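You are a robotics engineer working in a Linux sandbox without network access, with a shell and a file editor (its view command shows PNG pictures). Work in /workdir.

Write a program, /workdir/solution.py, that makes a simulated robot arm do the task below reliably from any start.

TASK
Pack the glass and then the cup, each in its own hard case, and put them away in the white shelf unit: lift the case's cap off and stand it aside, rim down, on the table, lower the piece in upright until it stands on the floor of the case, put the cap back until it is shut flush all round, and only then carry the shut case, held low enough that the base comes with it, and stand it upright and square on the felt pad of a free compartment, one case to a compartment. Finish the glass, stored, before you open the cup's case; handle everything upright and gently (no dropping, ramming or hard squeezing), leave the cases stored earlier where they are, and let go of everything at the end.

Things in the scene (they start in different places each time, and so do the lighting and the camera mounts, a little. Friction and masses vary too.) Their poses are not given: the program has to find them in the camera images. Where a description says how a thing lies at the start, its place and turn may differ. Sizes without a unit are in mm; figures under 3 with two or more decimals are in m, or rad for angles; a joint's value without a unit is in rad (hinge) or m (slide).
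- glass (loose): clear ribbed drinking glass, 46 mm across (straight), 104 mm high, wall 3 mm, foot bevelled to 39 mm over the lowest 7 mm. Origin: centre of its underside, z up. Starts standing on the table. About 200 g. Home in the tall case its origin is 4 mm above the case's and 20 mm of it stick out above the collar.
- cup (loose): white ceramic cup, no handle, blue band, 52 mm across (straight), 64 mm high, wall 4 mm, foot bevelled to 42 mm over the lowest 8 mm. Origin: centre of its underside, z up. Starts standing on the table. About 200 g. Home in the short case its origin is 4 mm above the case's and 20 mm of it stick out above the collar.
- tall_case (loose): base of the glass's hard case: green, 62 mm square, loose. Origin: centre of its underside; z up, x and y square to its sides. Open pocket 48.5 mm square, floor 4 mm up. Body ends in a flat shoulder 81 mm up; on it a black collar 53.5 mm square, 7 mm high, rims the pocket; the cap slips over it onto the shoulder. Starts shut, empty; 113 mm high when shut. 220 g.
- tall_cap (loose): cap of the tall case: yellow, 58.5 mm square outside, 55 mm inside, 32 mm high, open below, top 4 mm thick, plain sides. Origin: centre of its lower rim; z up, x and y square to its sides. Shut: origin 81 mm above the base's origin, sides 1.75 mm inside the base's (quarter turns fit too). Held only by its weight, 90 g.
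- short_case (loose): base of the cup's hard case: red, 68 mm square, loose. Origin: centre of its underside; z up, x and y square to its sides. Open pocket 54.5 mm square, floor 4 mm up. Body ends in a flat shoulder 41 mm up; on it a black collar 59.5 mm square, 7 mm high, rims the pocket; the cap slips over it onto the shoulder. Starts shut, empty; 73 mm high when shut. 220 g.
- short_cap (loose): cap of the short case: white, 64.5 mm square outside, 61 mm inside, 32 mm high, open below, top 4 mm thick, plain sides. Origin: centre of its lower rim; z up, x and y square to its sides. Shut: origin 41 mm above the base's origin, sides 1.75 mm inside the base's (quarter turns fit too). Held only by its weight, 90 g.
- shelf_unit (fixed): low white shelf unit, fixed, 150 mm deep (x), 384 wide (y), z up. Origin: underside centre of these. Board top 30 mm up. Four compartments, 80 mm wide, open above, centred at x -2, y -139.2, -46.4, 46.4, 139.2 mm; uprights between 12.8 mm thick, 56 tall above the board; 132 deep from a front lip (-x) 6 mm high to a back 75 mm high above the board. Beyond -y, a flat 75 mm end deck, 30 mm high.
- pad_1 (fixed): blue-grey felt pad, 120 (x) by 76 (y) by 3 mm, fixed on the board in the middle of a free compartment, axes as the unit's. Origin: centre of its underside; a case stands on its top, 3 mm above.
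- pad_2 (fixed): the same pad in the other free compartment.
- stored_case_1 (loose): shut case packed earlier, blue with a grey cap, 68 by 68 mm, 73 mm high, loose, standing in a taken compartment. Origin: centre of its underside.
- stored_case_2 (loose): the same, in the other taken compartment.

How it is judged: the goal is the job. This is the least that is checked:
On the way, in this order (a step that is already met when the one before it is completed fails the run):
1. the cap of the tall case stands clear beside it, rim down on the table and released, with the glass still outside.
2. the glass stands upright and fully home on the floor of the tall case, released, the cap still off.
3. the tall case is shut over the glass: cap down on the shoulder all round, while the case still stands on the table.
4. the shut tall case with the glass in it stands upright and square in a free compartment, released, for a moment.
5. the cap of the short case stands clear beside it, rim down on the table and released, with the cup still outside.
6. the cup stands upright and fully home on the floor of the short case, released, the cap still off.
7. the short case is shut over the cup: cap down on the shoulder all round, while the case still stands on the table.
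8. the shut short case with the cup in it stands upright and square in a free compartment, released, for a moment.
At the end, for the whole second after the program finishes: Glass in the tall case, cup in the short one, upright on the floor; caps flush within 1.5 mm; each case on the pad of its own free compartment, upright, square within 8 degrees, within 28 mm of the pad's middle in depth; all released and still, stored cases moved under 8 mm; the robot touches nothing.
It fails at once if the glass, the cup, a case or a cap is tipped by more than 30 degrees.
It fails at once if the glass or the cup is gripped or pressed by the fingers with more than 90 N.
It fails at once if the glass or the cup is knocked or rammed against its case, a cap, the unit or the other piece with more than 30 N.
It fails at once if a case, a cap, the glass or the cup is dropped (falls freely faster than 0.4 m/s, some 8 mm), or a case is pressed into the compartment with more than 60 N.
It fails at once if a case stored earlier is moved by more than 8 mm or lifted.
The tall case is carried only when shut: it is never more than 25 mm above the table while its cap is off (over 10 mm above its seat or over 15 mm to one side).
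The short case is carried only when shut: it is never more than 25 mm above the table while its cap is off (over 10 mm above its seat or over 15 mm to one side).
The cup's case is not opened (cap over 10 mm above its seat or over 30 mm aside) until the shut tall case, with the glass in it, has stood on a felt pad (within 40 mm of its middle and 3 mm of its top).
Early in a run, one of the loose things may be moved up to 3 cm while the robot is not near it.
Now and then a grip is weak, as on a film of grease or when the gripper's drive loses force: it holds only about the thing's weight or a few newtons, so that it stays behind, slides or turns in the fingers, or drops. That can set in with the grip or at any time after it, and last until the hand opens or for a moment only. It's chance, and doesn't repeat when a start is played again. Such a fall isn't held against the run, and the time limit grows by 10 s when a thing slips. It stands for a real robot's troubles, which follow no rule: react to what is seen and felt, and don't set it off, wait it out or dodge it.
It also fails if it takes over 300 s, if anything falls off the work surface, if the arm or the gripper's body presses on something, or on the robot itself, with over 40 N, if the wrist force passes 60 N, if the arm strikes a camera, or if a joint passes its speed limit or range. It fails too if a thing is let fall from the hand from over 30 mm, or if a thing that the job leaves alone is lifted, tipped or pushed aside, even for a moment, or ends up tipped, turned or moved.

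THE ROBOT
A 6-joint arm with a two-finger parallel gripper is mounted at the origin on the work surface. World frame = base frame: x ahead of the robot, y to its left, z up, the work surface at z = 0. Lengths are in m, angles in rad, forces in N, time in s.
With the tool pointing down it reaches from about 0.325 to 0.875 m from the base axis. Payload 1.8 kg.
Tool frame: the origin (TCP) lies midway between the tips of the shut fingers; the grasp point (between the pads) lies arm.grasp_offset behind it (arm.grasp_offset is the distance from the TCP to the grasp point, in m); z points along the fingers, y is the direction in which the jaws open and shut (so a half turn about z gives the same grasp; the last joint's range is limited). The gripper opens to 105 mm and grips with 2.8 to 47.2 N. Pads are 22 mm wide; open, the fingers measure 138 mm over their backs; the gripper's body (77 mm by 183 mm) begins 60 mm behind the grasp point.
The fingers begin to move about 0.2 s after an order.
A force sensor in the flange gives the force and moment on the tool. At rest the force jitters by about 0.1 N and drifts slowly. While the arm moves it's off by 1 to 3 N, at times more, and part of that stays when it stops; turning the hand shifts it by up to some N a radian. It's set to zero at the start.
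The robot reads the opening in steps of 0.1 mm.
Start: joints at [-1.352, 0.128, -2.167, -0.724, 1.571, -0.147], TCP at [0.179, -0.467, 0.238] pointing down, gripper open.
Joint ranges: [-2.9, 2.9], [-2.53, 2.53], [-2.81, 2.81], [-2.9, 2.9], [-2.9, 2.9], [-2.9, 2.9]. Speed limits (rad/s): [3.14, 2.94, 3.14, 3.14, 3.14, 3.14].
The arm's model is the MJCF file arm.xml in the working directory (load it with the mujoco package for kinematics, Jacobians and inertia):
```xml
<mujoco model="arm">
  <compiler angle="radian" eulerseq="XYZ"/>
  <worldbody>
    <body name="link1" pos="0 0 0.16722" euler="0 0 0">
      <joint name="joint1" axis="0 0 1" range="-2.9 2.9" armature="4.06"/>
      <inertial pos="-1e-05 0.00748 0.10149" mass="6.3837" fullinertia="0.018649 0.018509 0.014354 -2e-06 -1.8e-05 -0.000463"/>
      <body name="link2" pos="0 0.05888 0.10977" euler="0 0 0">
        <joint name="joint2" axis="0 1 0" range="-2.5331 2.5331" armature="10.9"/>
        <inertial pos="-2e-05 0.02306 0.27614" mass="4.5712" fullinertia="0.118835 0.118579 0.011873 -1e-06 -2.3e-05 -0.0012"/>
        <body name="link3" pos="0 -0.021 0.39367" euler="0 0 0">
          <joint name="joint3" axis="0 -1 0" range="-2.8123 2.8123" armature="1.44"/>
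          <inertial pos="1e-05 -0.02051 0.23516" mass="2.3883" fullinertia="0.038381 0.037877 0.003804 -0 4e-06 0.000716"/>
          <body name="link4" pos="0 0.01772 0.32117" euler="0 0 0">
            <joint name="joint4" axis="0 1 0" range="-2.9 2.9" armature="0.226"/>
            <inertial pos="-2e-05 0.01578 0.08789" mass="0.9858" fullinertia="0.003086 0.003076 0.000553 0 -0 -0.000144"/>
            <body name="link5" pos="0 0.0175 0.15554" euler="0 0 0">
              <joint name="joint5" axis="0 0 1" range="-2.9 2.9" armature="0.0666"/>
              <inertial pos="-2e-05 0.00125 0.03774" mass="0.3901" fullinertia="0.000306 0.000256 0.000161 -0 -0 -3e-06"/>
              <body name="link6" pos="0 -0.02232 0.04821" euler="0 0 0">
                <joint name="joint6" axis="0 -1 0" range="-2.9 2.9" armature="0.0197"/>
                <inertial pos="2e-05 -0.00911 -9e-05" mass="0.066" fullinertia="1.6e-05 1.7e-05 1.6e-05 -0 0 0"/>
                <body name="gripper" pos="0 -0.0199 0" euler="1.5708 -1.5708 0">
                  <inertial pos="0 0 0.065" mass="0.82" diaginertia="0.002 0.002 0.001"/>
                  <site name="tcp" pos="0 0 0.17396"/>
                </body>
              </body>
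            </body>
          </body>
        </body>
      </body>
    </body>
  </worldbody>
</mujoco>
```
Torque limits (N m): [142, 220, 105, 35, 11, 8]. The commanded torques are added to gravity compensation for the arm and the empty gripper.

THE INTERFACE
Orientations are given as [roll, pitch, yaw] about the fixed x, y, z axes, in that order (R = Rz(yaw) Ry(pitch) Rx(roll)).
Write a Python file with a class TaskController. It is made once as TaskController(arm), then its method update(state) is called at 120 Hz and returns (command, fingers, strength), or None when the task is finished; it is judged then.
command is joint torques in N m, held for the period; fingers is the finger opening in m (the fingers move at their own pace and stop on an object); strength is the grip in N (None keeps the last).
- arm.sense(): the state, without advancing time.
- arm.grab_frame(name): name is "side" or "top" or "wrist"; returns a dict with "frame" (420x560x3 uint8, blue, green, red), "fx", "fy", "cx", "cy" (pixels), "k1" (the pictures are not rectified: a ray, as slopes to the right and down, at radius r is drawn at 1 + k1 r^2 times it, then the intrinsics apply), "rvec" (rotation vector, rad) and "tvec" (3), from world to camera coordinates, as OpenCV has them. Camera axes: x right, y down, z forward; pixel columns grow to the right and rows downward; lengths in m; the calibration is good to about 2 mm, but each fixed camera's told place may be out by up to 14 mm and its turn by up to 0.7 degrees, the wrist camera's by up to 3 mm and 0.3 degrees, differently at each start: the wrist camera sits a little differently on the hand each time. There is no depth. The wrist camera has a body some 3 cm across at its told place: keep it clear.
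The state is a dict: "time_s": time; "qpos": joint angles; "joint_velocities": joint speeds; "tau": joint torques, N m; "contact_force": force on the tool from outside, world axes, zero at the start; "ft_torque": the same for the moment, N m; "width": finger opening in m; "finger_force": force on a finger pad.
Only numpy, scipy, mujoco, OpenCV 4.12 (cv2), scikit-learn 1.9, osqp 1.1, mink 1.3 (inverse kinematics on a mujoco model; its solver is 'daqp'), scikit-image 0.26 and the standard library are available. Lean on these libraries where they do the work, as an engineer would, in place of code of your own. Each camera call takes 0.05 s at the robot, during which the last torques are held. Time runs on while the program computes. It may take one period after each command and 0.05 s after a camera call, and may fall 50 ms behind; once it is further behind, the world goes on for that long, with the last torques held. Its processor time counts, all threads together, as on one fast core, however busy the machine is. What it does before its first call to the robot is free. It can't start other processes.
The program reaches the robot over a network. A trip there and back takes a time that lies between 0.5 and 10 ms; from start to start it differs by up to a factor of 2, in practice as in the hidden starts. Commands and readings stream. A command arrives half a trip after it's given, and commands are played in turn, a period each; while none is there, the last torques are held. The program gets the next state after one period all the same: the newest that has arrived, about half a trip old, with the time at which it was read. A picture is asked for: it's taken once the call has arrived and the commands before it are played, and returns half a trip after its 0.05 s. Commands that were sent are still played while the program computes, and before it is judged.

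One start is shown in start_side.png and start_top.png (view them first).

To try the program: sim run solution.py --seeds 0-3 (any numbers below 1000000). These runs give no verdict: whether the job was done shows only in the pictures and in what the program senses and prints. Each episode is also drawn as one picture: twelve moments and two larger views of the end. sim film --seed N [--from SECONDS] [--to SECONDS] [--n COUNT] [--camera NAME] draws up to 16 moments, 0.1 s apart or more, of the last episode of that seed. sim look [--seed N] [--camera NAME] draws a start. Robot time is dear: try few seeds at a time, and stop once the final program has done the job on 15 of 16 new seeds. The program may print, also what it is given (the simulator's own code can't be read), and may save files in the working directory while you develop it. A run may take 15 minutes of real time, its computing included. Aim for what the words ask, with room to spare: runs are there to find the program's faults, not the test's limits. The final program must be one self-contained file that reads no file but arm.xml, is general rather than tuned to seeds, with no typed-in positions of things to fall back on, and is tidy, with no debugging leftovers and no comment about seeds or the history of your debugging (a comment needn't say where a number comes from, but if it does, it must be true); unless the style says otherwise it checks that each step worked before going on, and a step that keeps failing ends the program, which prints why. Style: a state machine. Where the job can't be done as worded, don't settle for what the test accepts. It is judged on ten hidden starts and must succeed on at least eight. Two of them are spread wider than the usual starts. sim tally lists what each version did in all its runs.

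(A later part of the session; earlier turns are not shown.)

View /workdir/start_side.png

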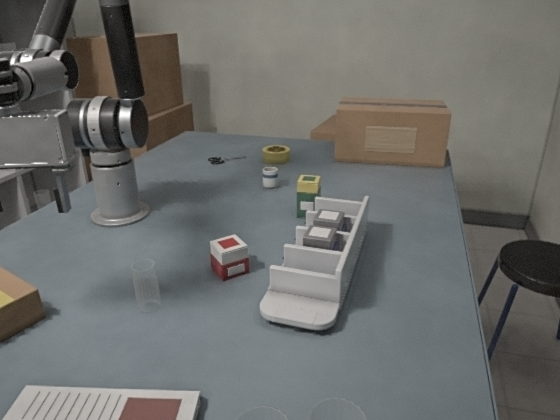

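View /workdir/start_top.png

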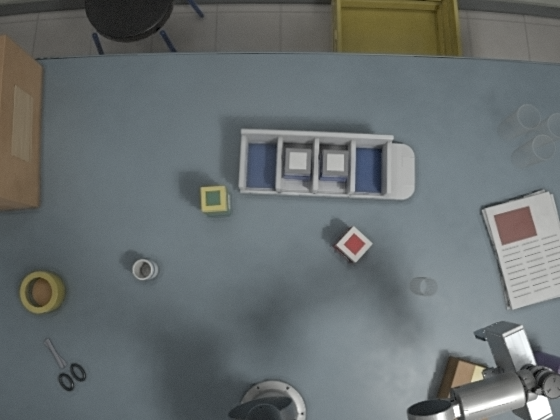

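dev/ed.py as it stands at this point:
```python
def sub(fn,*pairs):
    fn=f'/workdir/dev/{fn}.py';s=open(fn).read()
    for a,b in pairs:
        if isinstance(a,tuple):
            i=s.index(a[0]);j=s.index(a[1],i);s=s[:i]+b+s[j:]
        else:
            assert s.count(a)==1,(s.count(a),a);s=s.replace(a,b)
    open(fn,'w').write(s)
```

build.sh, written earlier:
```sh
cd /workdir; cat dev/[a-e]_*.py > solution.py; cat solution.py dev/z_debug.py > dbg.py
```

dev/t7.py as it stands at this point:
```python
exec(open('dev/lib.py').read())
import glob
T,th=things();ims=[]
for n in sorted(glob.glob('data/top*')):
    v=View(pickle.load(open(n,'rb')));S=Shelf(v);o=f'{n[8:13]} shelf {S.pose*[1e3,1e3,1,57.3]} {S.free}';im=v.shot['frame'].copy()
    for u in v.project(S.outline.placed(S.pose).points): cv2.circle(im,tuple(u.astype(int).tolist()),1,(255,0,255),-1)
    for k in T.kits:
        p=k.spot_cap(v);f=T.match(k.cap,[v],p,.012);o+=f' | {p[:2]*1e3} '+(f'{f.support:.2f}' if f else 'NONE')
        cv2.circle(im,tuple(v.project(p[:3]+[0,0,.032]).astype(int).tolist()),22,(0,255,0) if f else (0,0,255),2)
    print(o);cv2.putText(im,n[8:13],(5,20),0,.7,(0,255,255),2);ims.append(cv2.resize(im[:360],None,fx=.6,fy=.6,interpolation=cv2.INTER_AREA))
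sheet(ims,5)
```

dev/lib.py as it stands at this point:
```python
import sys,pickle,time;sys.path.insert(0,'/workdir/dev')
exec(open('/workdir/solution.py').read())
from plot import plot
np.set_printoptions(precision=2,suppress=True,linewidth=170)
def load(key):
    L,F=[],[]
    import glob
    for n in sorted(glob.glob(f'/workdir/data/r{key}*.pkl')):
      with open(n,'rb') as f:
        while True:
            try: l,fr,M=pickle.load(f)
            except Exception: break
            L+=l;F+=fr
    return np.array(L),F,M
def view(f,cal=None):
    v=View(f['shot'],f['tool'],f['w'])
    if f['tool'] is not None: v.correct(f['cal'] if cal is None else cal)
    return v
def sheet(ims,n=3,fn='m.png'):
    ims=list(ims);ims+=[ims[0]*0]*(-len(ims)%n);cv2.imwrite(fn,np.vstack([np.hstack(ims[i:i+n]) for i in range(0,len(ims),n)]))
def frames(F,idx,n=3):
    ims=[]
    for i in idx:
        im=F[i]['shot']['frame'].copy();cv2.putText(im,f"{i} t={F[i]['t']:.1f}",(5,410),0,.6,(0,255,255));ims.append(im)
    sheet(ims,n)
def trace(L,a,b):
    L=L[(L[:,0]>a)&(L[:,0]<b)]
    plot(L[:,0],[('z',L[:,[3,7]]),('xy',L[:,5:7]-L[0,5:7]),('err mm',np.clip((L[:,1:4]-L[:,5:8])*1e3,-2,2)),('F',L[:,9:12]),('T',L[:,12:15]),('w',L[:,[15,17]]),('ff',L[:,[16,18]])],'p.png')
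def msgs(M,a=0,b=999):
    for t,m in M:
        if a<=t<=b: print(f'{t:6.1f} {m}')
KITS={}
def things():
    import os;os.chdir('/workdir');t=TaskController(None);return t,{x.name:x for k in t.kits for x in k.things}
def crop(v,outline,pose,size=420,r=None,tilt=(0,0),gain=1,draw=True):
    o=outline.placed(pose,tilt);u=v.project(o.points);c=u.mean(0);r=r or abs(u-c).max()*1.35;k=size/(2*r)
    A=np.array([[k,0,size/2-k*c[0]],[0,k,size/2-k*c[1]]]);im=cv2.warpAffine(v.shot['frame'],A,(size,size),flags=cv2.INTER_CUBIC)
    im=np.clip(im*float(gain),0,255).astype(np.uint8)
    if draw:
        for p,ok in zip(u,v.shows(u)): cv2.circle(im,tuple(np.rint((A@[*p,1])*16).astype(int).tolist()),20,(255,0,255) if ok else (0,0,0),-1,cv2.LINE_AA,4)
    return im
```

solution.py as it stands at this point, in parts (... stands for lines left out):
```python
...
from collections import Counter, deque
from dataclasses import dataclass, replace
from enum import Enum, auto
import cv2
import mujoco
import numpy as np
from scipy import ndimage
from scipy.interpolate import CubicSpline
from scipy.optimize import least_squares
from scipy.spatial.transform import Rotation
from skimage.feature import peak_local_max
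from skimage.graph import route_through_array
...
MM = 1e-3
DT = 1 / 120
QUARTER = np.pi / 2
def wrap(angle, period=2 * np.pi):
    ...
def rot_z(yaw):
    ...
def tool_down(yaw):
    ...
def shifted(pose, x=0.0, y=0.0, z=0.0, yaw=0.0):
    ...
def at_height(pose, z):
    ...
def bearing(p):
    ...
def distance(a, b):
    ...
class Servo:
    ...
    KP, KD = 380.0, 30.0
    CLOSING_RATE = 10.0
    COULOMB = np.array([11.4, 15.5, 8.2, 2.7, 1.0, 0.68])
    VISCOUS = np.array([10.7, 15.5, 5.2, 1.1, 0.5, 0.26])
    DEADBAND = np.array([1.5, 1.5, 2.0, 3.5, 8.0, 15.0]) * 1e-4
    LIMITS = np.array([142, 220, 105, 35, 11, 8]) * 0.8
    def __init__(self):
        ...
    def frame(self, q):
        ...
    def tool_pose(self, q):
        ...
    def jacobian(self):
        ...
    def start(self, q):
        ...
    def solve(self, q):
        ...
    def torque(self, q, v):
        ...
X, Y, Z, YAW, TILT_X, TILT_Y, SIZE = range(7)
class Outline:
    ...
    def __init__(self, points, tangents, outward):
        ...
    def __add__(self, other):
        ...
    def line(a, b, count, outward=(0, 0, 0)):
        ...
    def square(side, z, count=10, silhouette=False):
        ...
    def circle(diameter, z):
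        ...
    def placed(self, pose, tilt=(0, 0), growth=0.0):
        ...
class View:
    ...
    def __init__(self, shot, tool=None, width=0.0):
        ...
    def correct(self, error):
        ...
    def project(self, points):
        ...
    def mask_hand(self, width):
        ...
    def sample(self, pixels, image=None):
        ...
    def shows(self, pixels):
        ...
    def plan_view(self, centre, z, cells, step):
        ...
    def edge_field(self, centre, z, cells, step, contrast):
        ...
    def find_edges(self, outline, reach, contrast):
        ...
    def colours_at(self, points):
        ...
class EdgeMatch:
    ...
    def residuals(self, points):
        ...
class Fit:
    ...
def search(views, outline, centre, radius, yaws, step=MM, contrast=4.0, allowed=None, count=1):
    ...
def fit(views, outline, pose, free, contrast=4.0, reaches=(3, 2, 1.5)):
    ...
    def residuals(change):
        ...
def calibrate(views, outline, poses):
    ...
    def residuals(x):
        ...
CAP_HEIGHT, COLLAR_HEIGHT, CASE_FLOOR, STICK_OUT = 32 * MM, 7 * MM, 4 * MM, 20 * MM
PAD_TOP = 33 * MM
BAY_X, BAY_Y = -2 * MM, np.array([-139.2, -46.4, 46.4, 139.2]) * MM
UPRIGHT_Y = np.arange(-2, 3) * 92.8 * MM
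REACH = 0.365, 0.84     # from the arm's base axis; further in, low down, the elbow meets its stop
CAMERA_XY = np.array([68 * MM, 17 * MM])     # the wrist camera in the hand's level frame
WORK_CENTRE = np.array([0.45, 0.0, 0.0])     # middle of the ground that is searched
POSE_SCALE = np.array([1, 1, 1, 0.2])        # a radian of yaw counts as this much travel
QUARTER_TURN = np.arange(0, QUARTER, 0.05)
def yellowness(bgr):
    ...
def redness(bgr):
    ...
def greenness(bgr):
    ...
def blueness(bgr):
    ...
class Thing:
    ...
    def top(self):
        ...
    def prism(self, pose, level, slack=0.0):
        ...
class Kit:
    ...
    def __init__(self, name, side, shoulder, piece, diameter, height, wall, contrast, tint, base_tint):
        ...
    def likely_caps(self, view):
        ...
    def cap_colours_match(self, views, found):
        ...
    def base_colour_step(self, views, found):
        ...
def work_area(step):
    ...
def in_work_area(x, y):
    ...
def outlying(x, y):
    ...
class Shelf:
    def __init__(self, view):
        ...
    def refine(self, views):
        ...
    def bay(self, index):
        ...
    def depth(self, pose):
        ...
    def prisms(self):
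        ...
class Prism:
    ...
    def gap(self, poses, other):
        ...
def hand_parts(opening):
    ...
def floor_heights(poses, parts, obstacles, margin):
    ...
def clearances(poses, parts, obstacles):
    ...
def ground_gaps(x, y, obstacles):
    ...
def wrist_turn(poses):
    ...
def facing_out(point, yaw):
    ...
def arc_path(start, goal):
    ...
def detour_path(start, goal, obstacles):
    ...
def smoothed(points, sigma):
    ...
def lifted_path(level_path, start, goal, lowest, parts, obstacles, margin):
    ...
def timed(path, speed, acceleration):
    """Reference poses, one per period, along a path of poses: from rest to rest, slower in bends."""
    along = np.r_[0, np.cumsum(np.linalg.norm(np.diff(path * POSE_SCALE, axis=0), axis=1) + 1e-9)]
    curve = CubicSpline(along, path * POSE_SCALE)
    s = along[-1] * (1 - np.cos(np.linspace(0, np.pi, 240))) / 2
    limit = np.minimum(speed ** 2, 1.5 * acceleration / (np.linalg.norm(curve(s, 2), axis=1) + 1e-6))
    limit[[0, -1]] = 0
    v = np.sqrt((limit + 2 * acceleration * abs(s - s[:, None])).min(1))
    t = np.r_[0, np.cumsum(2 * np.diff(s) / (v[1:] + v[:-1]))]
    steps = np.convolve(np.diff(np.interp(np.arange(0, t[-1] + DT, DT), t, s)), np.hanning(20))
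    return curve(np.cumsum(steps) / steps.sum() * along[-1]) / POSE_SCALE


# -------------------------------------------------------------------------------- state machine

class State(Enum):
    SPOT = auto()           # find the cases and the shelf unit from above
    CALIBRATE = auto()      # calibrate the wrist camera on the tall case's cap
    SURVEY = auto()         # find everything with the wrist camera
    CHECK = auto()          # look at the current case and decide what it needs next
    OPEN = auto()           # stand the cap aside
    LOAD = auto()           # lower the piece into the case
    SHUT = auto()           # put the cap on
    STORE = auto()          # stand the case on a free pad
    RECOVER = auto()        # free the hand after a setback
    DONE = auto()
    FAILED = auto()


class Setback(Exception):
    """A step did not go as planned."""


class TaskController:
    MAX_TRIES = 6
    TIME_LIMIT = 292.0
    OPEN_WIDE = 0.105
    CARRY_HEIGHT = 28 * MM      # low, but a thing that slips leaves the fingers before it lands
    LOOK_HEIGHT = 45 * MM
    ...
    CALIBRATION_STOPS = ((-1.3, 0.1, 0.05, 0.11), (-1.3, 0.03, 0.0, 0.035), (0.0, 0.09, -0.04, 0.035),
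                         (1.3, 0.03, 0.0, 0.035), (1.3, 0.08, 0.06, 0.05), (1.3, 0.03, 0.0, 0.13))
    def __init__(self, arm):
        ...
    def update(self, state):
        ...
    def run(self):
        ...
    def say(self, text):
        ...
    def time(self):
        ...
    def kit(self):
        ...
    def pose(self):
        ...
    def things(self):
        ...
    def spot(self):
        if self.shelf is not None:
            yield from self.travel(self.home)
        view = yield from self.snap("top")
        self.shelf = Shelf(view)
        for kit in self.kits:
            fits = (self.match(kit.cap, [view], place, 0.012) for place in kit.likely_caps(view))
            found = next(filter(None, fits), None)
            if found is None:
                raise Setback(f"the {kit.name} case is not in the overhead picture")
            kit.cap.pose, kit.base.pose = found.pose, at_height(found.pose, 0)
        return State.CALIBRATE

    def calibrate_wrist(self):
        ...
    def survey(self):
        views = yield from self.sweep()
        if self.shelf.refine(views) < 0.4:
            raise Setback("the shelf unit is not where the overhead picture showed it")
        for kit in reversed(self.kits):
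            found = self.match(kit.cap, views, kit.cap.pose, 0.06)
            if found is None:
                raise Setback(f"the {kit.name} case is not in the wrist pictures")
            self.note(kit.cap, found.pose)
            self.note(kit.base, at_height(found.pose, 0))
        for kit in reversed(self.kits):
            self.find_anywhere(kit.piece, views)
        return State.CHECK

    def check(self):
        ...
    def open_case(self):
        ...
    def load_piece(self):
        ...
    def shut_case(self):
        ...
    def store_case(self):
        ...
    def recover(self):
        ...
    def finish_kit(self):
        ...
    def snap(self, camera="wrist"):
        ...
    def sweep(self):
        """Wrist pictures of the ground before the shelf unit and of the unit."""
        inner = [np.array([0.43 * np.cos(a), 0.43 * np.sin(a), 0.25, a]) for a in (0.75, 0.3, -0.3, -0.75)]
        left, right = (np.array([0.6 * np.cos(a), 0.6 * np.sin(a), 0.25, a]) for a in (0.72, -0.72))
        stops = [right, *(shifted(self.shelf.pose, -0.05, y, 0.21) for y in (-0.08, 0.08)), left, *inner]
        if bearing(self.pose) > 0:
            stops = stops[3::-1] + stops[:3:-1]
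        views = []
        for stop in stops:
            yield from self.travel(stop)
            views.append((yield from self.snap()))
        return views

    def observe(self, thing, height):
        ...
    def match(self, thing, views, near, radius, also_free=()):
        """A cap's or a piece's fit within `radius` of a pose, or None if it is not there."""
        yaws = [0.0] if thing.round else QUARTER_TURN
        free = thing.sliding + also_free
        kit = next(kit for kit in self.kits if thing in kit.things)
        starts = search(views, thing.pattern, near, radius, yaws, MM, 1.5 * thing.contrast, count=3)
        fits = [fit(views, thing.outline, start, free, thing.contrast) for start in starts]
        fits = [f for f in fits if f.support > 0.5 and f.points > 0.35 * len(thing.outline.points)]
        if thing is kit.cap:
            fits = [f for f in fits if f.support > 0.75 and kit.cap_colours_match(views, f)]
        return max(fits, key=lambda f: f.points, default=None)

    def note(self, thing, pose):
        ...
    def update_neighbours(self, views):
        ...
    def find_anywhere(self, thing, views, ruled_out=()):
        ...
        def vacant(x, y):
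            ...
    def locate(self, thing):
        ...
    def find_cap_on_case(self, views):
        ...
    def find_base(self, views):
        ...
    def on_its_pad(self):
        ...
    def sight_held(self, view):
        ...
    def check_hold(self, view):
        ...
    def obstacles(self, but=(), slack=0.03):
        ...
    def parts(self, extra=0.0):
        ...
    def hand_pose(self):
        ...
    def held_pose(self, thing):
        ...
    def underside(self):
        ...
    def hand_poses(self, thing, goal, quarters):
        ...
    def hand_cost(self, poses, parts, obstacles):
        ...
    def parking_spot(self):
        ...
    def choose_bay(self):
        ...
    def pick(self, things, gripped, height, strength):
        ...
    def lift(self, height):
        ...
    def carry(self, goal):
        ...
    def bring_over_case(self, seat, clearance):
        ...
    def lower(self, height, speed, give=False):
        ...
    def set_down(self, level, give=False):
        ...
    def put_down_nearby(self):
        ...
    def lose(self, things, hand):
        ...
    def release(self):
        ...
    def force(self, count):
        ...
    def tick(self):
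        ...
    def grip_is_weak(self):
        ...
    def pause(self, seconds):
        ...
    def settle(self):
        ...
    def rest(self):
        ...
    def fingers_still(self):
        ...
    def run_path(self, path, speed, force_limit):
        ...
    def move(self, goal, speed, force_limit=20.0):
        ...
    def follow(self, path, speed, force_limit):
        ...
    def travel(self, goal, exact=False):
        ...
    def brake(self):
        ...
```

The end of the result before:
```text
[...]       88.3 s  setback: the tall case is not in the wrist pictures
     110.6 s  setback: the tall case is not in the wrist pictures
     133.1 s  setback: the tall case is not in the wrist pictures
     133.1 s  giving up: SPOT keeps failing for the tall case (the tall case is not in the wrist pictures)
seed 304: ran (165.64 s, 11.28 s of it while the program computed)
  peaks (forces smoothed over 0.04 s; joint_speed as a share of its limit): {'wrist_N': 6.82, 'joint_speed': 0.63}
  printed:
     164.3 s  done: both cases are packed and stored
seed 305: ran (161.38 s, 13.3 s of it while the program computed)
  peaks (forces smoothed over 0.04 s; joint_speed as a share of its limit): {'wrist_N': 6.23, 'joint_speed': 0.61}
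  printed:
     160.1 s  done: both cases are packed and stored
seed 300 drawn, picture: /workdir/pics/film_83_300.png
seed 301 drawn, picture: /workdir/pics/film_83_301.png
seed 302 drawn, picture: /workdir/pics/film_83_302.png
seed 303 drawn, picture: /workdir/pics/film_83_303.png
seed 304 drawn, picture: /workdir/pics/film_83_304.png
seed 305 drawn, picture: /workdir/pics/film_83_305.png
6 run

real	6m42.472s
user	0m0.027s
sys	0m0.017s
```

```bash
cd /workdir; sed 's/TIME_LIMIT = 292.0/TIME_LIMIT = 18.0/' dbg.py > dbg2.py; sim run dbg2.py --seeds 303 | grep log; python - <<'E'
exec(open('dev/lib.py').read())
import glob,os
key=os.path.basename(glob.glob('data/r*')[0])[1:5];L,F,M=load(key);msgs(M,8,30);print(F[-1]['shelf'],F[-1]['poses']);frames(F,[0]+list(range(7,15)))
E
```

View /workdir/m.png

```text
    log 0071
   8.0     match tall cap [5] near [ 537.61 -105.95   81.  ] -> [ 537.73 -105.99   81.     85.95] tilt [0. 0.] sup 1.00 n 55.8
   9.0     match tall cap [6] near [ 537.73 -105.99   81.  ] -> [ 537.73 -105.85   81.     85.91] tilt [0. 0.] sup 1.00 n 55.8
   9.0 SURVEY (tall case)
  20.9     match short cap [7, 8, 9, 10, 11, 12, 13, 14] near [413.2  354.22  41.  ] -> [399.67 356.99  41.    62.17] tilt [0. 0.] sup 1.00 n 166.7
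  20.9     match tall cap [7, 8, 9, 10, 11, 12, 13, 14] near [ 535.62 -106.78   81.  ] -> None
  20.9 setback: the tall case is not in the wrist pictures
  20.9 giving up: out of time
[ 0.7   0.    0.   -0.06] {'tall case': array([ 0.54, -0.11,  0.  ,  1.5 ]), 'tall cap': array([ 0.54, -0.11,  0.08,  1.5 ]), 'short case': array([0.41, 0.35, 0.  , 1.08]), 'short cap': array([0.41, 0.35, 0.04, 1.08])}
```

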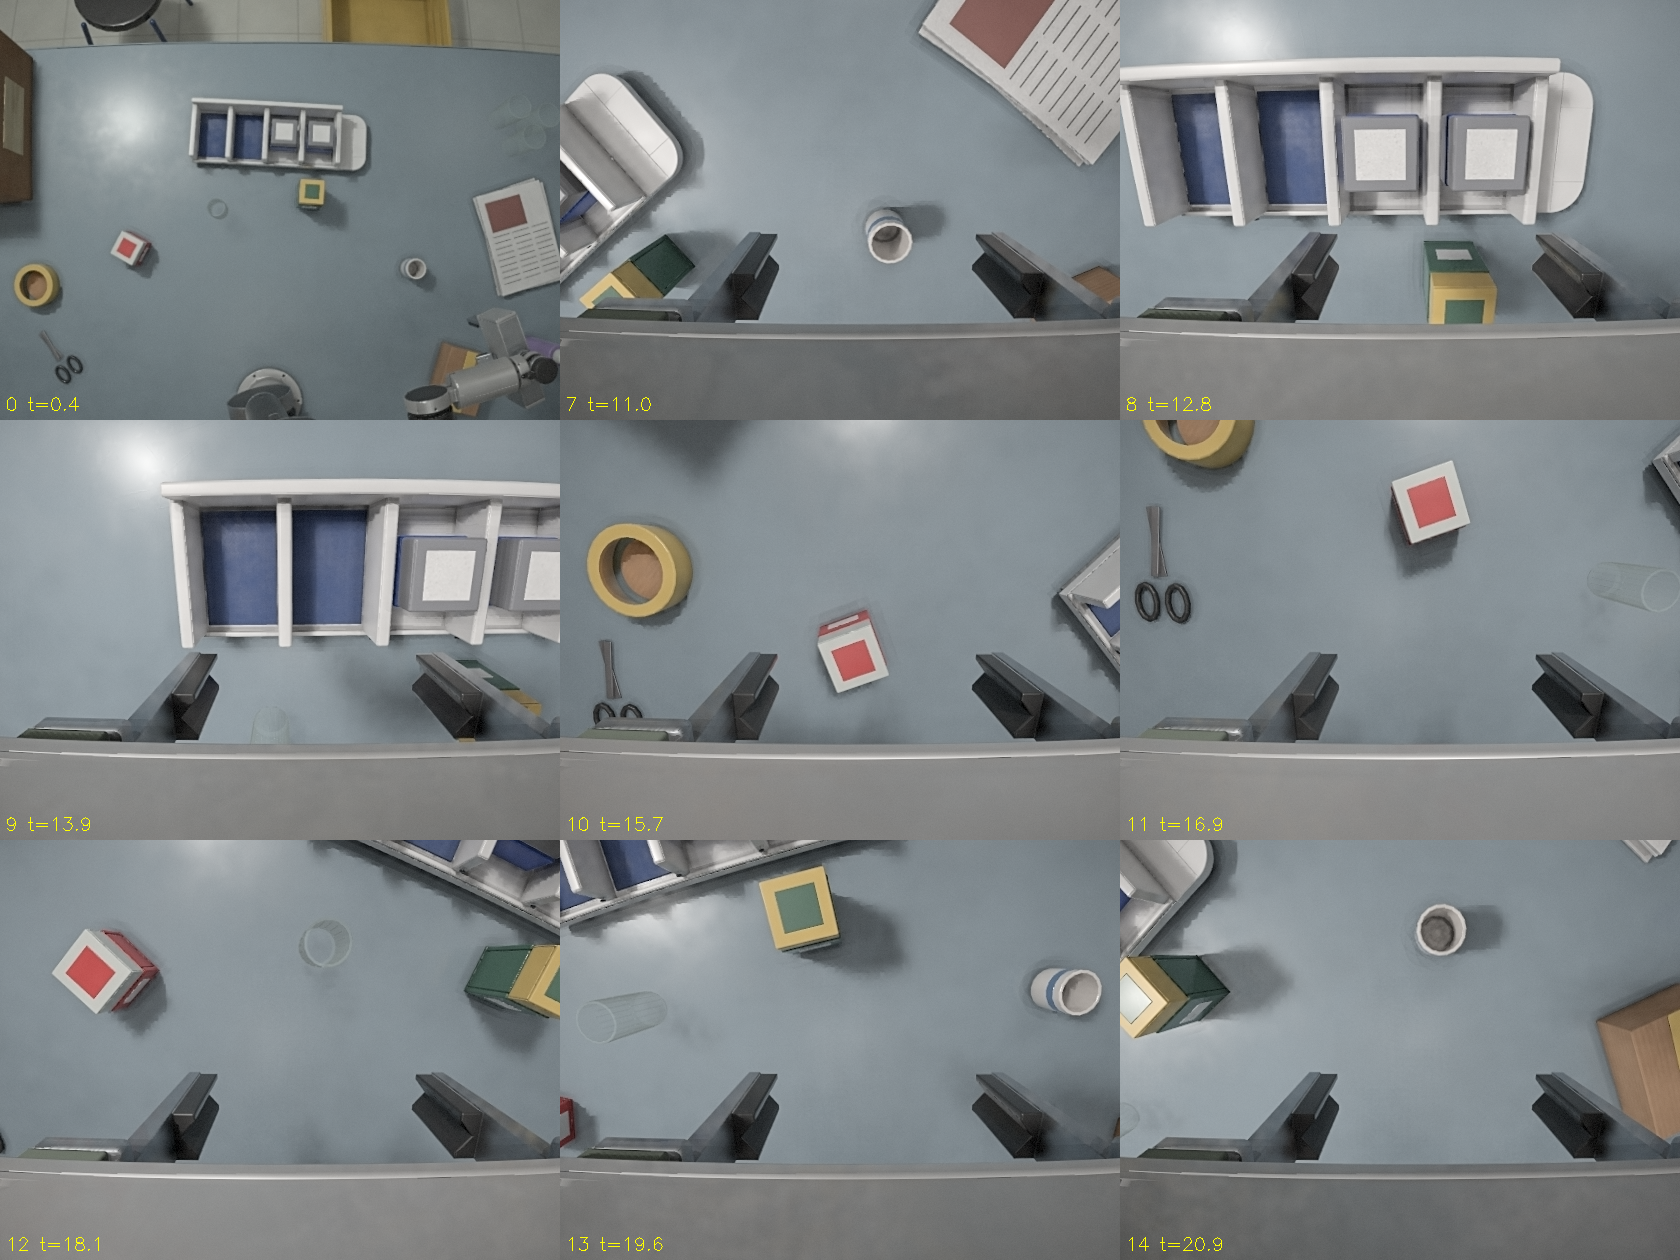

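```bash
cd /workdir; python - <<'E'
exec(open('dev/lib.py').read())
L,F,M=load('0071');T,th=things();c=th['tall cap'];V=[view(f) for f in F[7:15]];p=F[-1]['poses']['tall cap']
for st in search(V,c.pattern,p,.06,QUARTER_TURN,MM,6,count=3):
    f=fit(V,c.outline,st,c.sliding);print(st*1e3,f.pose*1e3,f.support,f.points,T.kits[0].cap_colours_match(V,f))
for v in V:
    o=c.outline.placed(p);m=v.find_edges(o,1.5,4);print(m.visible,(abs(m.residuals(o.points))<.7).sum())
o=Outline.circle(.046,.104)
for x in np.arange(.64,.24,-.02):
    print('%.2f '%x+''.join(str(sum(v.shows(v.project(o.points+[x,y,0])).mean()>.9 for v in V)) for y in np.arange(.56,-.57,-.02)))
E
```

```text
[ 535.62 -106.78   81.   1500.  ] [ 535.55 -106.8    81.   1498.43] 0.711340206185567 143.8139927277105 True
[ 524.62 -105.78   81.   1500.  ] [ 524.84 -105.98   81.   1497.22] 0.5053763440860215 96.35282590146159 False
[ 535.62 -116.78   81.   1500.  ] [ 534.84 -117.68   81.   1505.69] 0.4975609756097561 101.8596987478926 False
48 28
30 30
11 1
0 0
0 0
16 16
56 56
33 15
0.64 000000001112222211011222222111222221122222211111100000000
0.62 000000011112222221011222322101112221111222211111110000000
0.60 000000111122222111111222222323211232111112211111111000000
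0.58 000001111122222111221222333323322222122211211111111100000
0.56 000011111111111121111212233323333333222221111111111110000
0.54 000111111111111222211122222222221223333222111111111111000
0.52 011111111111111222221122222222222223333333311111111111110
0.50 111111111112232222222322222222223222222222222221111111111
0.48 111111112222332222222332222222333322222222223221111111111
0.46 111111112223332222223333322223333332222222223321111111111
0.44 111111112233333222233333332333333332222222223331111111111
0.42 111111112333333322233333322222223333222222233332111111111
0.40 111111113333333222333222221001122222222222333332211111111
0.38 111111123333332222322222111000121112222222233332222111111
0.36 111111112333322222111221111100011111111222223332222211111
0.34 111121112333222211101111111100111111111111222332211111111
0.32 111221112232222211111111111110111111110111122232211112111
0.30 112221112222222111111211100000001111111111112222111111211
0.28 122221111222222111112100000000000001121111111211111111221
0.26 222211111222221111110000000000000000011111111211111111221
```

```bash
cd /workdir; python - <<'E'
import sys;sys.path.insert(0,'/workdir/dev')
from ed import sub
sub('e_task',("if f.support > 0.75 and kit.cap","if kit.cap"),
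("""            if found is None:
                raise Setback(f"the {kit.name} case is not in the wrist pictures")
            self.note(kit.cap, found.pose)
            self.note(kit.base, at_height(found.pose, 0))
""","""            if found is not None:       # otherwise the earlier sighting stands until CHECK looks closely
                self.note(kit.cap, found.pose)
                self.note(kit.base, at_height(found.pose, 0))
"""),
(("        inner = [np.array([0.43","        stops = [right"),'''        def stop_at(radius, angle):
            angle += 0.06 * (self.tries[self.kit.name, State.SURVEY] > 1)
            return np.array([radius * np.cos(angle), radius * np.sin(angle), 0.25, angle])

        inner = [stop_at(*place) for place in ((0.42, 0.75), (0.46, 0.37), (0.41, 0.0), (0.46, -0.37), (0.42, -0.75))]
        left, right = stop_at(0.6, 0.72), stop_at(0.6, -0.72)
'''))
E
sh dev/build.sh; awk 'length>120' solution.py; python - <<'E'
exec(open('dev/lib.py').read())
import copy
L,F,M=load('0071');T,th=things();c=th['tall cap'];V=[view(f) for f in F[7:15]];print(T.match(c,V,F[-1]['poses']['tall cap'],.06))
v0=V[0];p0,R0=v0.tool
def at(pose):
    v=copy.copy(v0);R=tool_down(pose[3]);v.rot=v0.rot@R0@R.T;v.centre=pose[:3]+R@R0.T@(v0.centre-p0);return v
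st=[np.array([r*np.cos(a),r*np.sin(a),.25,a]) for r,a in ((0.42, 0.75), (0.46, 0.37), (0.41, 0.0), (0.46, -0.37), (0.42, -0.75),(.6,.72),(.6,-.72))]
W=[at(s) for s in st]+V[1:3]
for o in (Outline.circle(.046,.104),Outline.circle(.052,.064)):
  for x in np.arange(.64,.2,-.02):
    print('%.2f '%x+''.join(' ' if np.hypot(x,y)<.35 else str(sum(v.shows(v.project(o.points+[x,y,0])).mean()>.9 for v in W)) for y in np.arange(.56,-.57,-.02)))
E
```

```text
Fit(pose=array([ 0.54, -0.11,  0.08,  1.5 ]), tilt=array([0., 0.]), support=np.float64(0.711340206185567), points=np.float64(143.8139927277105))
0.64 000000001112222211011222223322322221122222211111100000000
0.62 000000011112222221011222323312223221111222211111110000000
0.60 000000111122222111111233223322222332111112211111111000000
0.58 000001111122222111232332233323222333222111211111111100000
0.56 000011111111111133333211233323223344444311111111111110000
0.54 000111111111112444322222333333322334444432211111111111000
0.52 011111111112222333332223333333332334444433222211111111110
0.50 111111112222222333333233333333333333333322212222211111111
0.48 111112222222232333333343333333444333333322222222221111111
0.46 111111222222332333333444333334444433333322223222211111111
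0.44 111111222233334333334444442333223333333322223332211111111
0.42 111111222333334433334444433222222333333332233333211111111
0.40 111111223333334333333333321122222333333332333333311111111
0.38 111111233333333333332211121112222322333332233333321111111
0.36 111110222333323222322111122111112111113331123333222111111
0.34 111111122333232222221111         111111222112333211101111
0.32 111121122232232222221               111111111233211111111
0.30 1112211222222222221                   2111111223111111111
0.28 112221122222322111                     211111122111111221
0.26 22221112222211111                       11111112111111221
0.24 2222111222222111                         1111111111111110
0.22 222221122220001                           111111111111010
0.64 000000011222222222212222244444332223222222221111110000000
0.62 000000111222222222221223433333223433332222221111111000000
0.60 000001111222222112223433333323323444522112222111111100000
0.58 000011112222221113433443333323443335433211222111111110000
0.56 000111112222212355554544444434554555544442112111111111000
0.54 001111111111123455445344444444456555444443222111111111100
0.52 011111111122224333333443333333344544544443322222111111110
0.50 111111122222244333334444333334444443333333232222222111111
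0.48 111122222222344333334444443444444443333333223222222111111
0.46 111122222223344333344444445444444444333333223322222111111
0.44 111122222233344433444444555443333344333333233332222111111
0.42 111122222333344445444444454222223333333333333333222111111
0.40 111122223333444443344443222222223333333334433333321111111
0.38 111112333333444433333232222122223333333334433333332111111
0.36 111113223333444323332111122111112211123333433333332211111
0.34 111122222333443222331111         211112232233333332221111
0.32 111222222234432222222               112211222333321112111
0.30 1122222222333222221                   2211121233321111211
0.28 122222222223322221                     211111123221111221
0.26 22221122222322222                       11111112211111222
0.24 2222112222221111                         1111111211111122
0.22 222211222222111                           111111111111121
```

```bash
cd /workdir; sim run solution.py --seeds 303,400-404 | tee r1.txt | grep -v -E "s  (CHECK|OPEN|LOAD|SHUT|STORE|SPOT|CALIB|SURVEY|RECOVER)|printed|drawn"
```

```text
seed 303: ran (161.35 s, 12.63 s of it while the program computed)
  peaks (forces smoothed over 0.04 s; joint_speed as a share of its limit): {'wrist_N': 5.26, 'joint_speed': 0.62}
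     160.0 s  done: both cases are packed and stored
seed 400: ran (151.36 s, 11.86 s of it while the program computed)
  peaks (forces smoothed over 0.04 s; joint_speed as a share of its limit): {'wrist_N': 6.53, 'joint_speed': 0.65}
     150.1 s  done: both cases are packed and stored
seed 401: ran (184.55 s, 16.73 s of it while the program computed)
  peaks (forces smoothed over 0.04 s; joint_speed as a share of its limit): {'wrist_N': 6.34, 'joint_speed': 0.59}
      51.9 s  setback: the grip on the glass is weak
      84.0 s  setback: the grip on the tall cap is weak
     183.2 s  done: both cases are packed and stored
seed 402: ran (179.37 s, 13.43 s of it while the program computed)
  peaks (forces smoothed over 0.04 s; joint_speed as a share of its limit): {'wrist_N': 6.69, 'joint_speed': 0.61}
      57.1 s  setback: the glass has shifted in the hand
     178.1 s  done: both cases are packed and stored
seed 403: ran (167.72 s, 11.47 s of it while the program computed)
  peaks (forces smoothed over 0.04 s; joint_speed as a share of its limit): {'wrist_N': 6.96, 'joint_speed': 0.59}
     166.4 s  done: both cases are packed and stored
seed 404: ran (165.72 s, 12.42 s of it while the program computed)
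  peaks (forces smoothed over 0.04 s; joint_speed as a share of its limit): {'wrist_N': 6.16, 'joint_speed': 0.61}
     143.6 s  setback: the short case has shifted in the hand
     164.4 s  done: both cases are packed and stored
6 run
```

```bash
cd /workdir; sim run solution.py --seeds 405-410 | tee r2.txt | grep -v -E "s  (CHECK|OPEN|LOAD|SHUT|STORE|SPOT|CALIB|SURVEY|RECOVER)|printed|drawn"
```

```text
seed 405: ran (160.69 s, 12.45 s of it while the program computed)
  peaks (forces smoothed over 0.04 s; joint_speed as a share of its limit): {'wrist_N': 6.93, 'joint_speed': 0.59}
      32.8 s  setback: the grip on the tall cap went weak
     159.4 s  done: both cases are packed and stored
seed 406: ran (162.47 s, 11.21 s of it while the program computed)
  peaks (forces smoothed over 0.04 s; joint_speed as a share of its limit): {'wrist_N': 5.3, 'joint_speed': 0.65}
     161.2 s  done: both cases are packed and stored
seed 407: ran (162.13 s, 12.59 s of it while the program computed)
  peaks (forces smoothed over 0.04 s; joint_speed as a share of its limit): {'wrist_N': 6.57, 'joint_speed': 0.6}
     160.8 s  done: both cases are packed and stored
seed 408: ran (165.7 s, 11.88 s of it while the program computed)
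  peaks (forces smoothed over 0.04 s; joint_speed as a share of its limit): {'wrist_N': 6.44, 'joint_speed': 0.62}
     164.4 s  done: both cases are packed and stored
seed 409: ran (152.12 s, 9.89 s of it while the program computed)
  peaks (forces smoothed over 0.04 s; joint_speed as a share of its limit): {'wrist_N': 6.34, 'joint_speed': 0.65}
     150.8 s  done: both cases are packed and stored
seed 410: ran (164.25 s, 12.52 s of it while the program computed)
  peaks (forces smoothed over 0.04 s; joint_speed as a share of its limit): {'wrist_N': 5.98, 'joint_speed': 0.61}
     162.9 s  done: both cases are packed and stored
6 run
```

```bash
cd /workdir; sim run solution.py --seeds 411-415 | tee r3.txt | grep -v -E "s  (CHECK|OPEN|LOAD|SHUT|STORE|SPOT|CALIB|SURVEY|RECOVER)|printed|drawn"; python - <<'E'
import cv2,numpy as np,re
P=[p for n in '123' for p in re.findall(r'picture: (\S+)',open(f'r{n}.txt').read()) if '303' not in p]
I=[cv2.resize(cv2.imread(p)[675:],None,fx=.5,fy=.5,interpolation=cv2.INTER_AREA) for p in P];I+=[I[0]*0]*2
cv2.imwrite('m.png',np.vstack([np.hstack(I[i:i+3]) for i in range(0,18,3)]))
E
sim film --seed 402 --from 30 --to 105 --n 16 --camera wrist; sim tally; grep -n -i -E "seed|debug|pickle|open\(" solution.py; python - <<'E'
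import ast,re
s=open('/workdir/solution.py').read();names=set(re.findall(r'[A-Za-z_]\w+',s))
print([n for n in {x.name for x in ast.walk(ast.parse(s)) if isinstance(x,(ast.FunctionDef,ast.ClassDef))}|{x.id for x in ast.walk(ast.parse(s)) if isinstance(x,ast.Name)}|{a.name for x in ast.walk(ast.parse(s)) if isinstance(x,ast.ImportFrom) for a in x.names} if len(re.findall(r'\b'+n+r'\b',s))==1 and n not in dir(__builtins__)])
E
```

View /workdir/m.png

```text
seed 411: ran (160.72 s, 11.52 s of it while the program computed)
  peaks (forces smoothed over 0.04 s; joint_speed as a share of its limit): {'wrist_N': 6.09, 'joint_speed': 0.6}
     159.4 s  done: both cases are packed and stored
seed 412: ran (172.02 s, 13.11 s of it while the program computed)
  peaks (forces smoothed over 0.04 s; joint_speed as a share of its limit): {'wrist_N': 6.41, 'joint_speed': 0.61}
      77.5 s  setback: the grip on the tall case is weak
     116.8 s  setback: the cup slipped from the fingers
     170.7 s  done: both cases are packed and stored
seed 413: ran (172.02 s, 12.13 s of it while the program computed)
  peaks (forces smoothed over 0.04 s; joint_speed as a share of its limit): {'wrist_N': 6.36, 'joint_speed': 0.65}
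      90.8 s  setback: the tall case has shifted in the hand
     170.7 s  done: both cases are packed and stored
seed 414: ran (177.21 s, 12.56 s of it while the program computed)
  peaks (forces smoothed over 0.04 s; joint_speed as a share of its limit): {'wrist_N': 6.25, 'joint_speed': 0.63}
     133.2 s  setback: the grip on the short cap is weak
     156.2 s  setback: the short case has shifted in the hand
     175.9 s  done: both cases are packed and stored
seed 415: ran (168.11 s, 12.03 s of it while the program computed)
  peaks (forces smoothed over 0.04 s; joint_speed as a share of its limit): {'wrist_N': 6.93, 'joint_speed': 0.59}
      68.3 s  setback: the grip on the tall cap went weak
     166.8 s  done: both cases are packed and stored
5 run
picture: /workdir/pics/part_3_402.png
versions 1-2: 2 runs
version 3, dbg.py: 3 runs, on seeds 0-2; peak wrist force 8 N, highest fall 3 mm, largest shift of a thing to be left alone 0 mm
version 4, dbg.py: 3 runs, on seeds 1-3; peak wrist force 11 N, highest fall 4 mm, largest shift of a thing to be left alone 0 mm
version 5, dbg.py: 4 runs, on seeds 3-6; peak wrist force 8 N, highest fall 2 mm, largest shift of a thing to be left alone 0 mm
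version 6, dbg.py: 6 runs, on seeds 4,6-10; peak wrist force 8 N, highest fall 1 mm, largest shift of a thing to be left alone 0 mm
version 7, inj1.py: 2 runs, on seeds 7-8; peak wrist force 15 N, highest fall 48 mm, largest shift of a thing to be left alone 0 mm
version 8, dbg.py: 6 runs, on seeds 11-16; peak wrist force 7 N, highest fall 0 mm, largest shift of a thing to be left alone 0 mm
version 9, inj1.py: 2 runs, on seeds 11,14; peak wrist force 8 N, highest fall 74 mm, largest shift of a thing to be left alone 0 mm
version 10, solution.py: 11 runs, on seeds 100-110; peak wrist force 7 N, highest fall 1 mm, largest shift of a thing to be left alone 0 mm
version 11, dev/top.py: 32 runs, on seeds 106,110,200-229; peak wrist force 0 N, highest fall 0 mm, largest shift of a thing to be left alone 0 mm
version 12, solution.py: 12 runs, on seeds 110,201,204-205,217,229,300-305; peak wrist force 8 N, highest fall 12 mm, largest shift of a thing to be left alone 0 mm
version 13, dbg2.py: 1 runs, on seeds 303; peak wrist force 1 N, highest fall 0 mm, largest shift of a thing to be left alone 0 mm
version 14, solution.py as it stands: 17 runs, on seeds 303,400-415; peak wrist force 7 N, highest fall 1 mm, largest shift of a thing to be left alone 0 mm
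['__add__', 'update']
```

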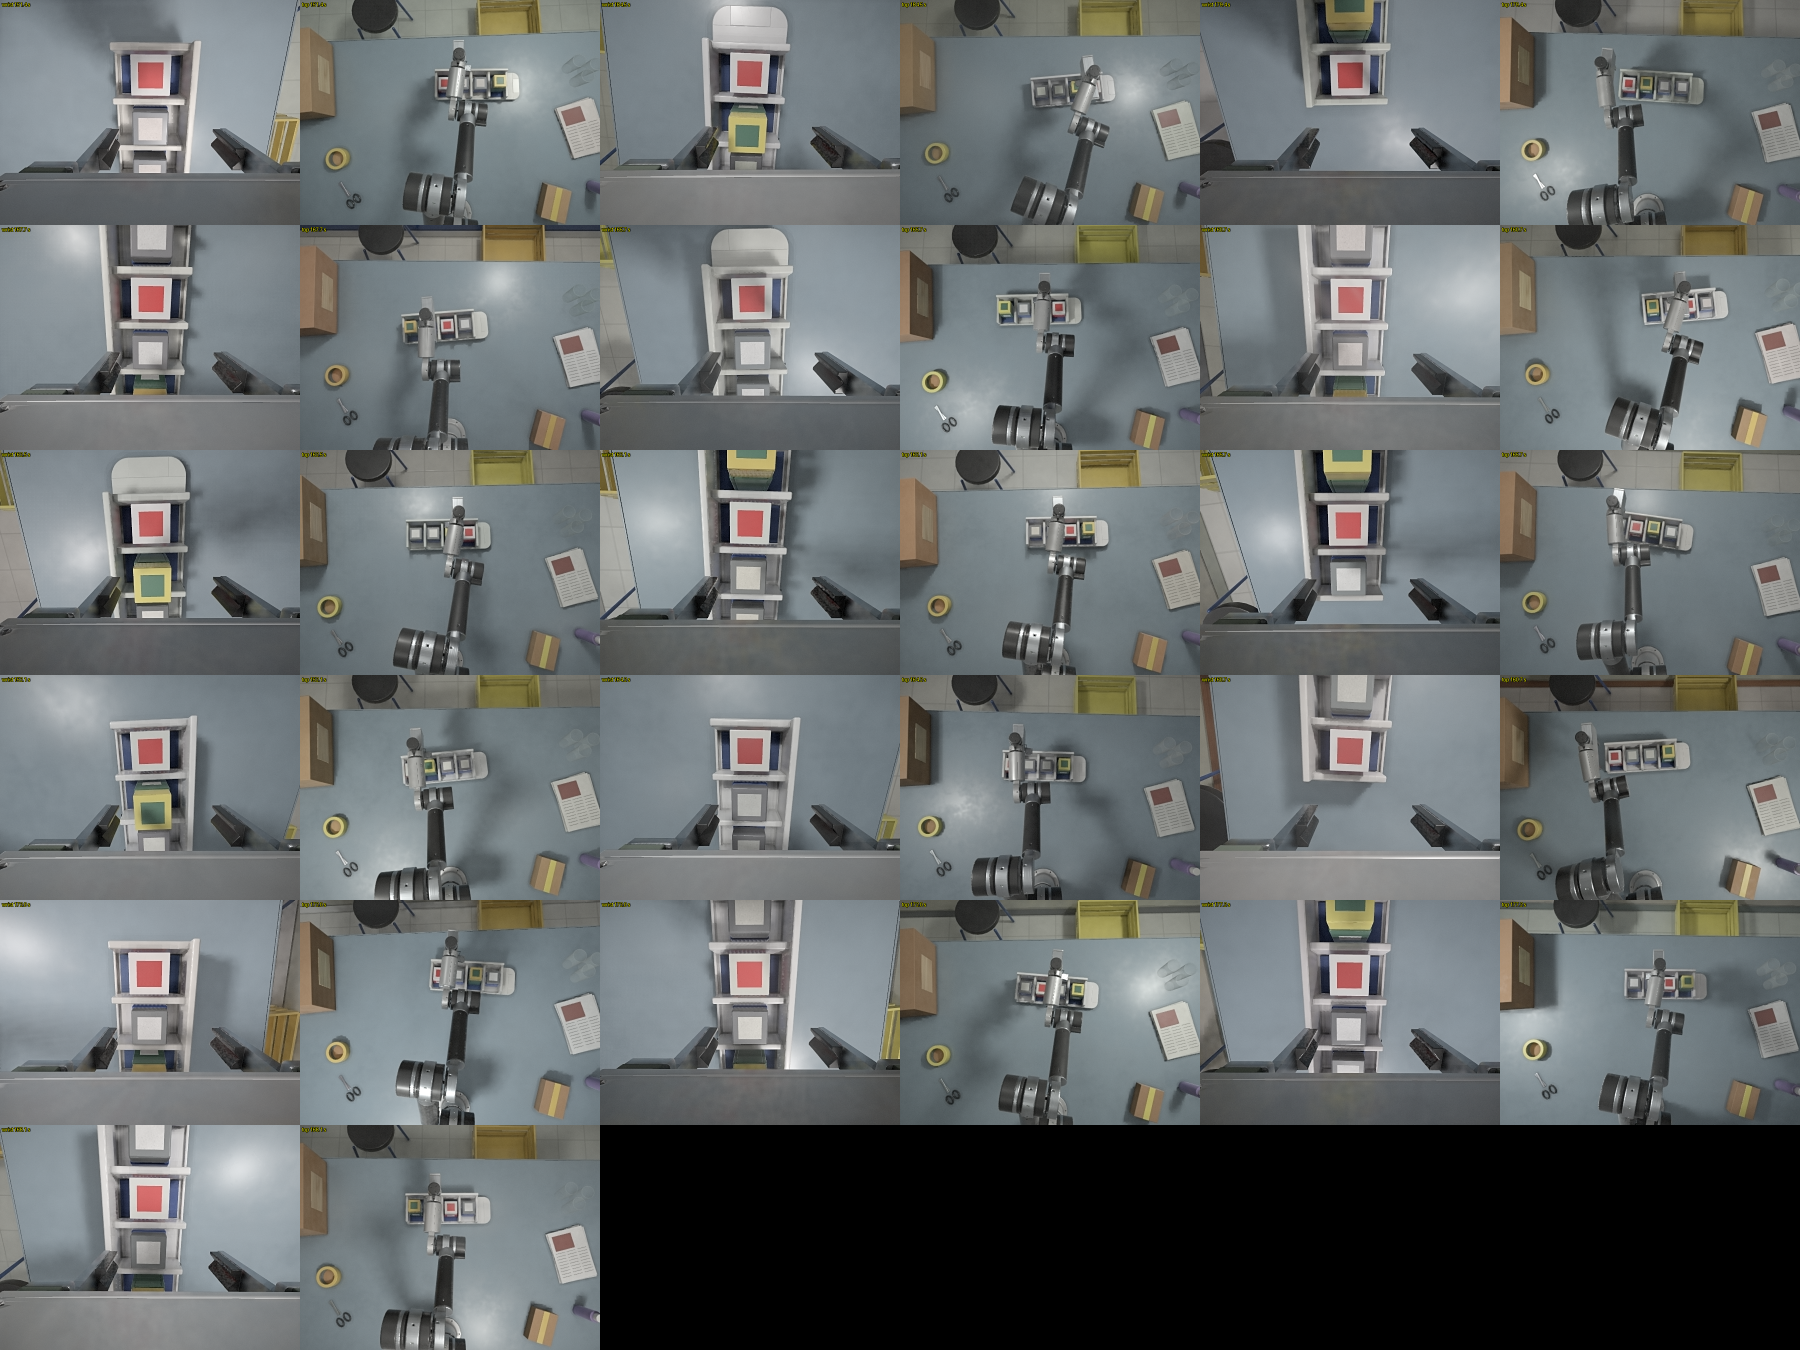

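```bash
cd /workdir; sim film --seed 205 --from 82.3 --to 85.3 --n 8 --camera wrist; sim film --seed 217 --from 122.9 --to 124 --n 8 --camera wrist; sim film --seed 201 --from 120.5 --to 121.6 --n 8 --camera wrist;  sim film --seed 229 --from 160.5 --to 166.5 --n 8 --camera wrist; python -c "
import cv2,glob,numpy as np,os
P=sorted(glob.glob('pics/part_*'),key=os.path.getmtime)[-4:];print(P);cv2.imwrite('m.png',np.vstack([cv2.imread(p) for p in P]))"; rm -f dbg2.py inj1.py; rm -rf data/r*
```

View /workdir/m.png

```text
picture: /workdir/pics/part_4_205.png
picture: /workdir/pics/part_5_217.png
picture: /workdir/pics/part_6_201.png
picture: /workdir/pics/part_7_229.png
['pics/part_4_205.png', 'pics/part_5_217.png', 'pics/part_6_201.png', 'pics/part_7_229.png']
```

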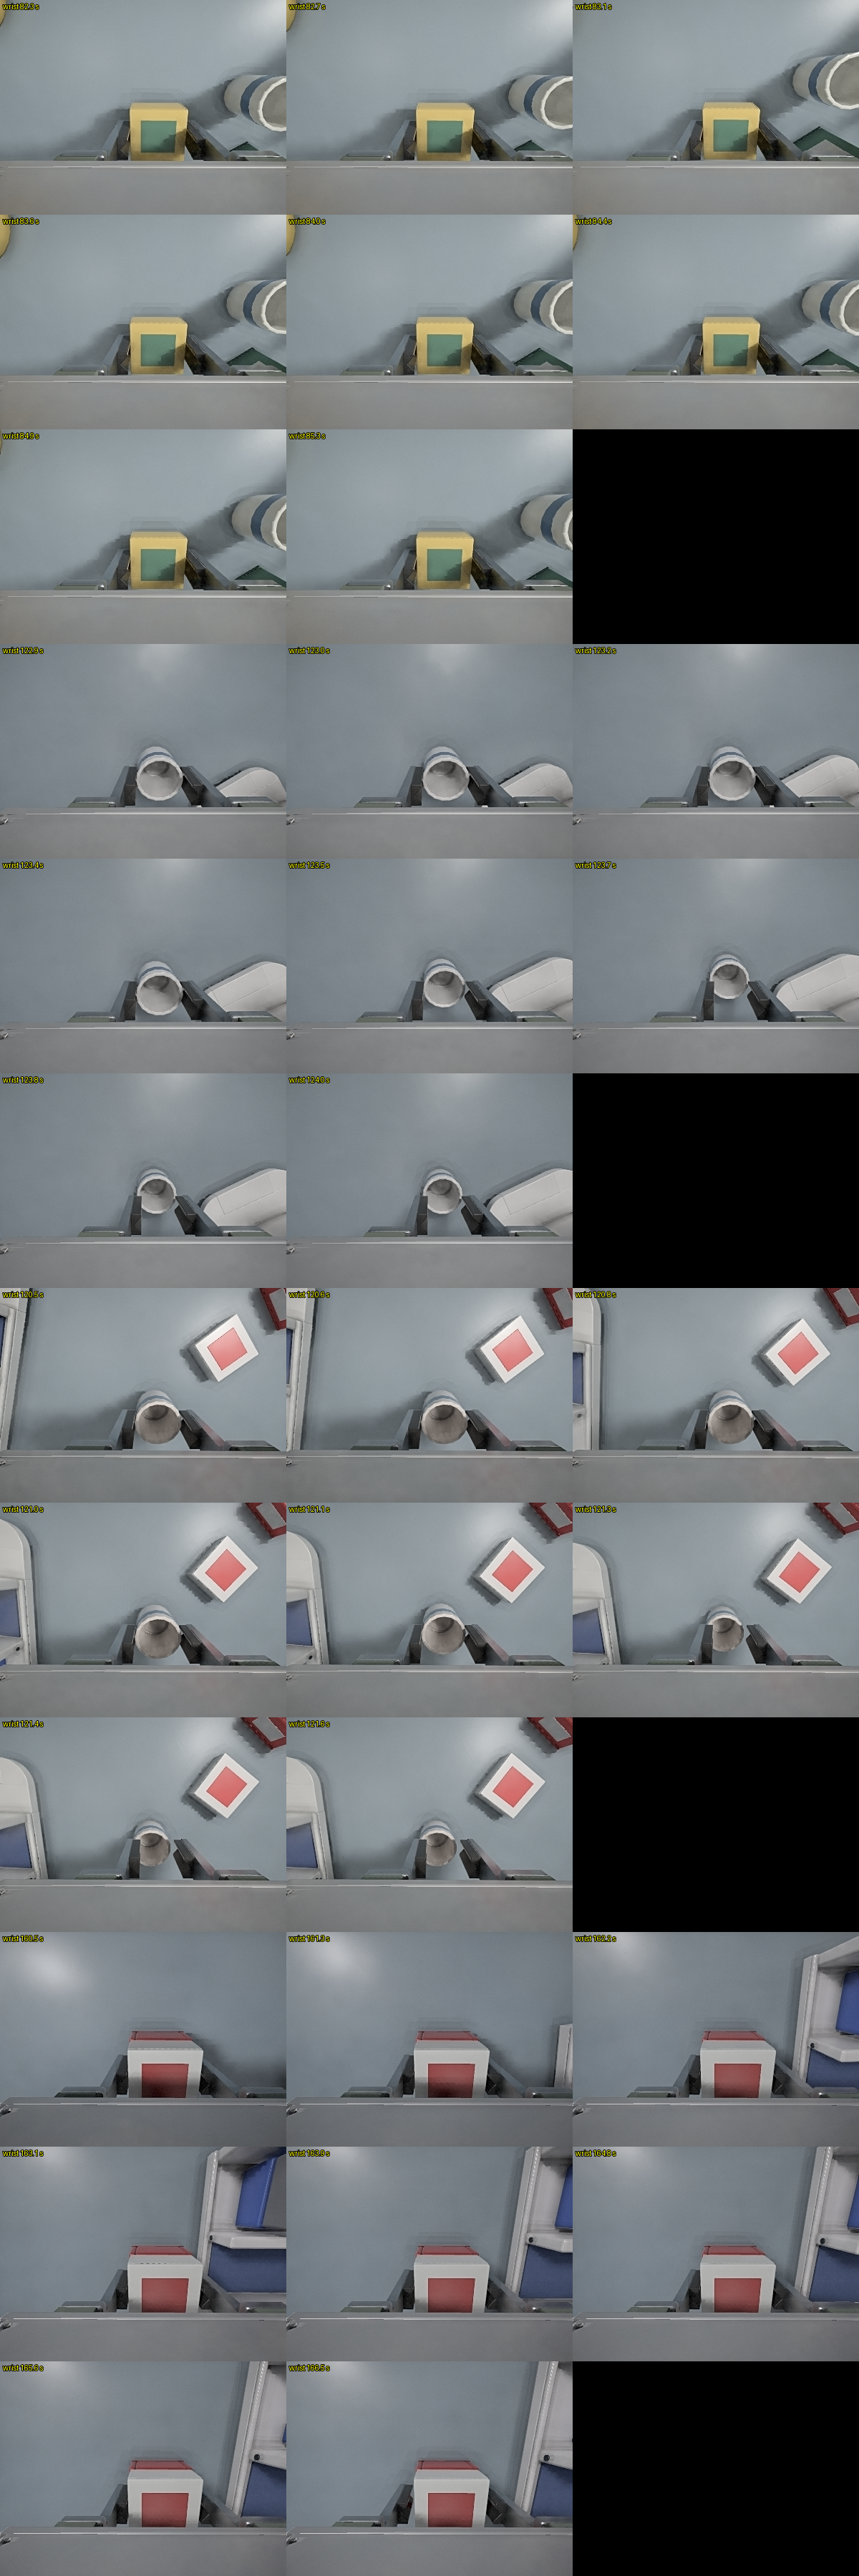

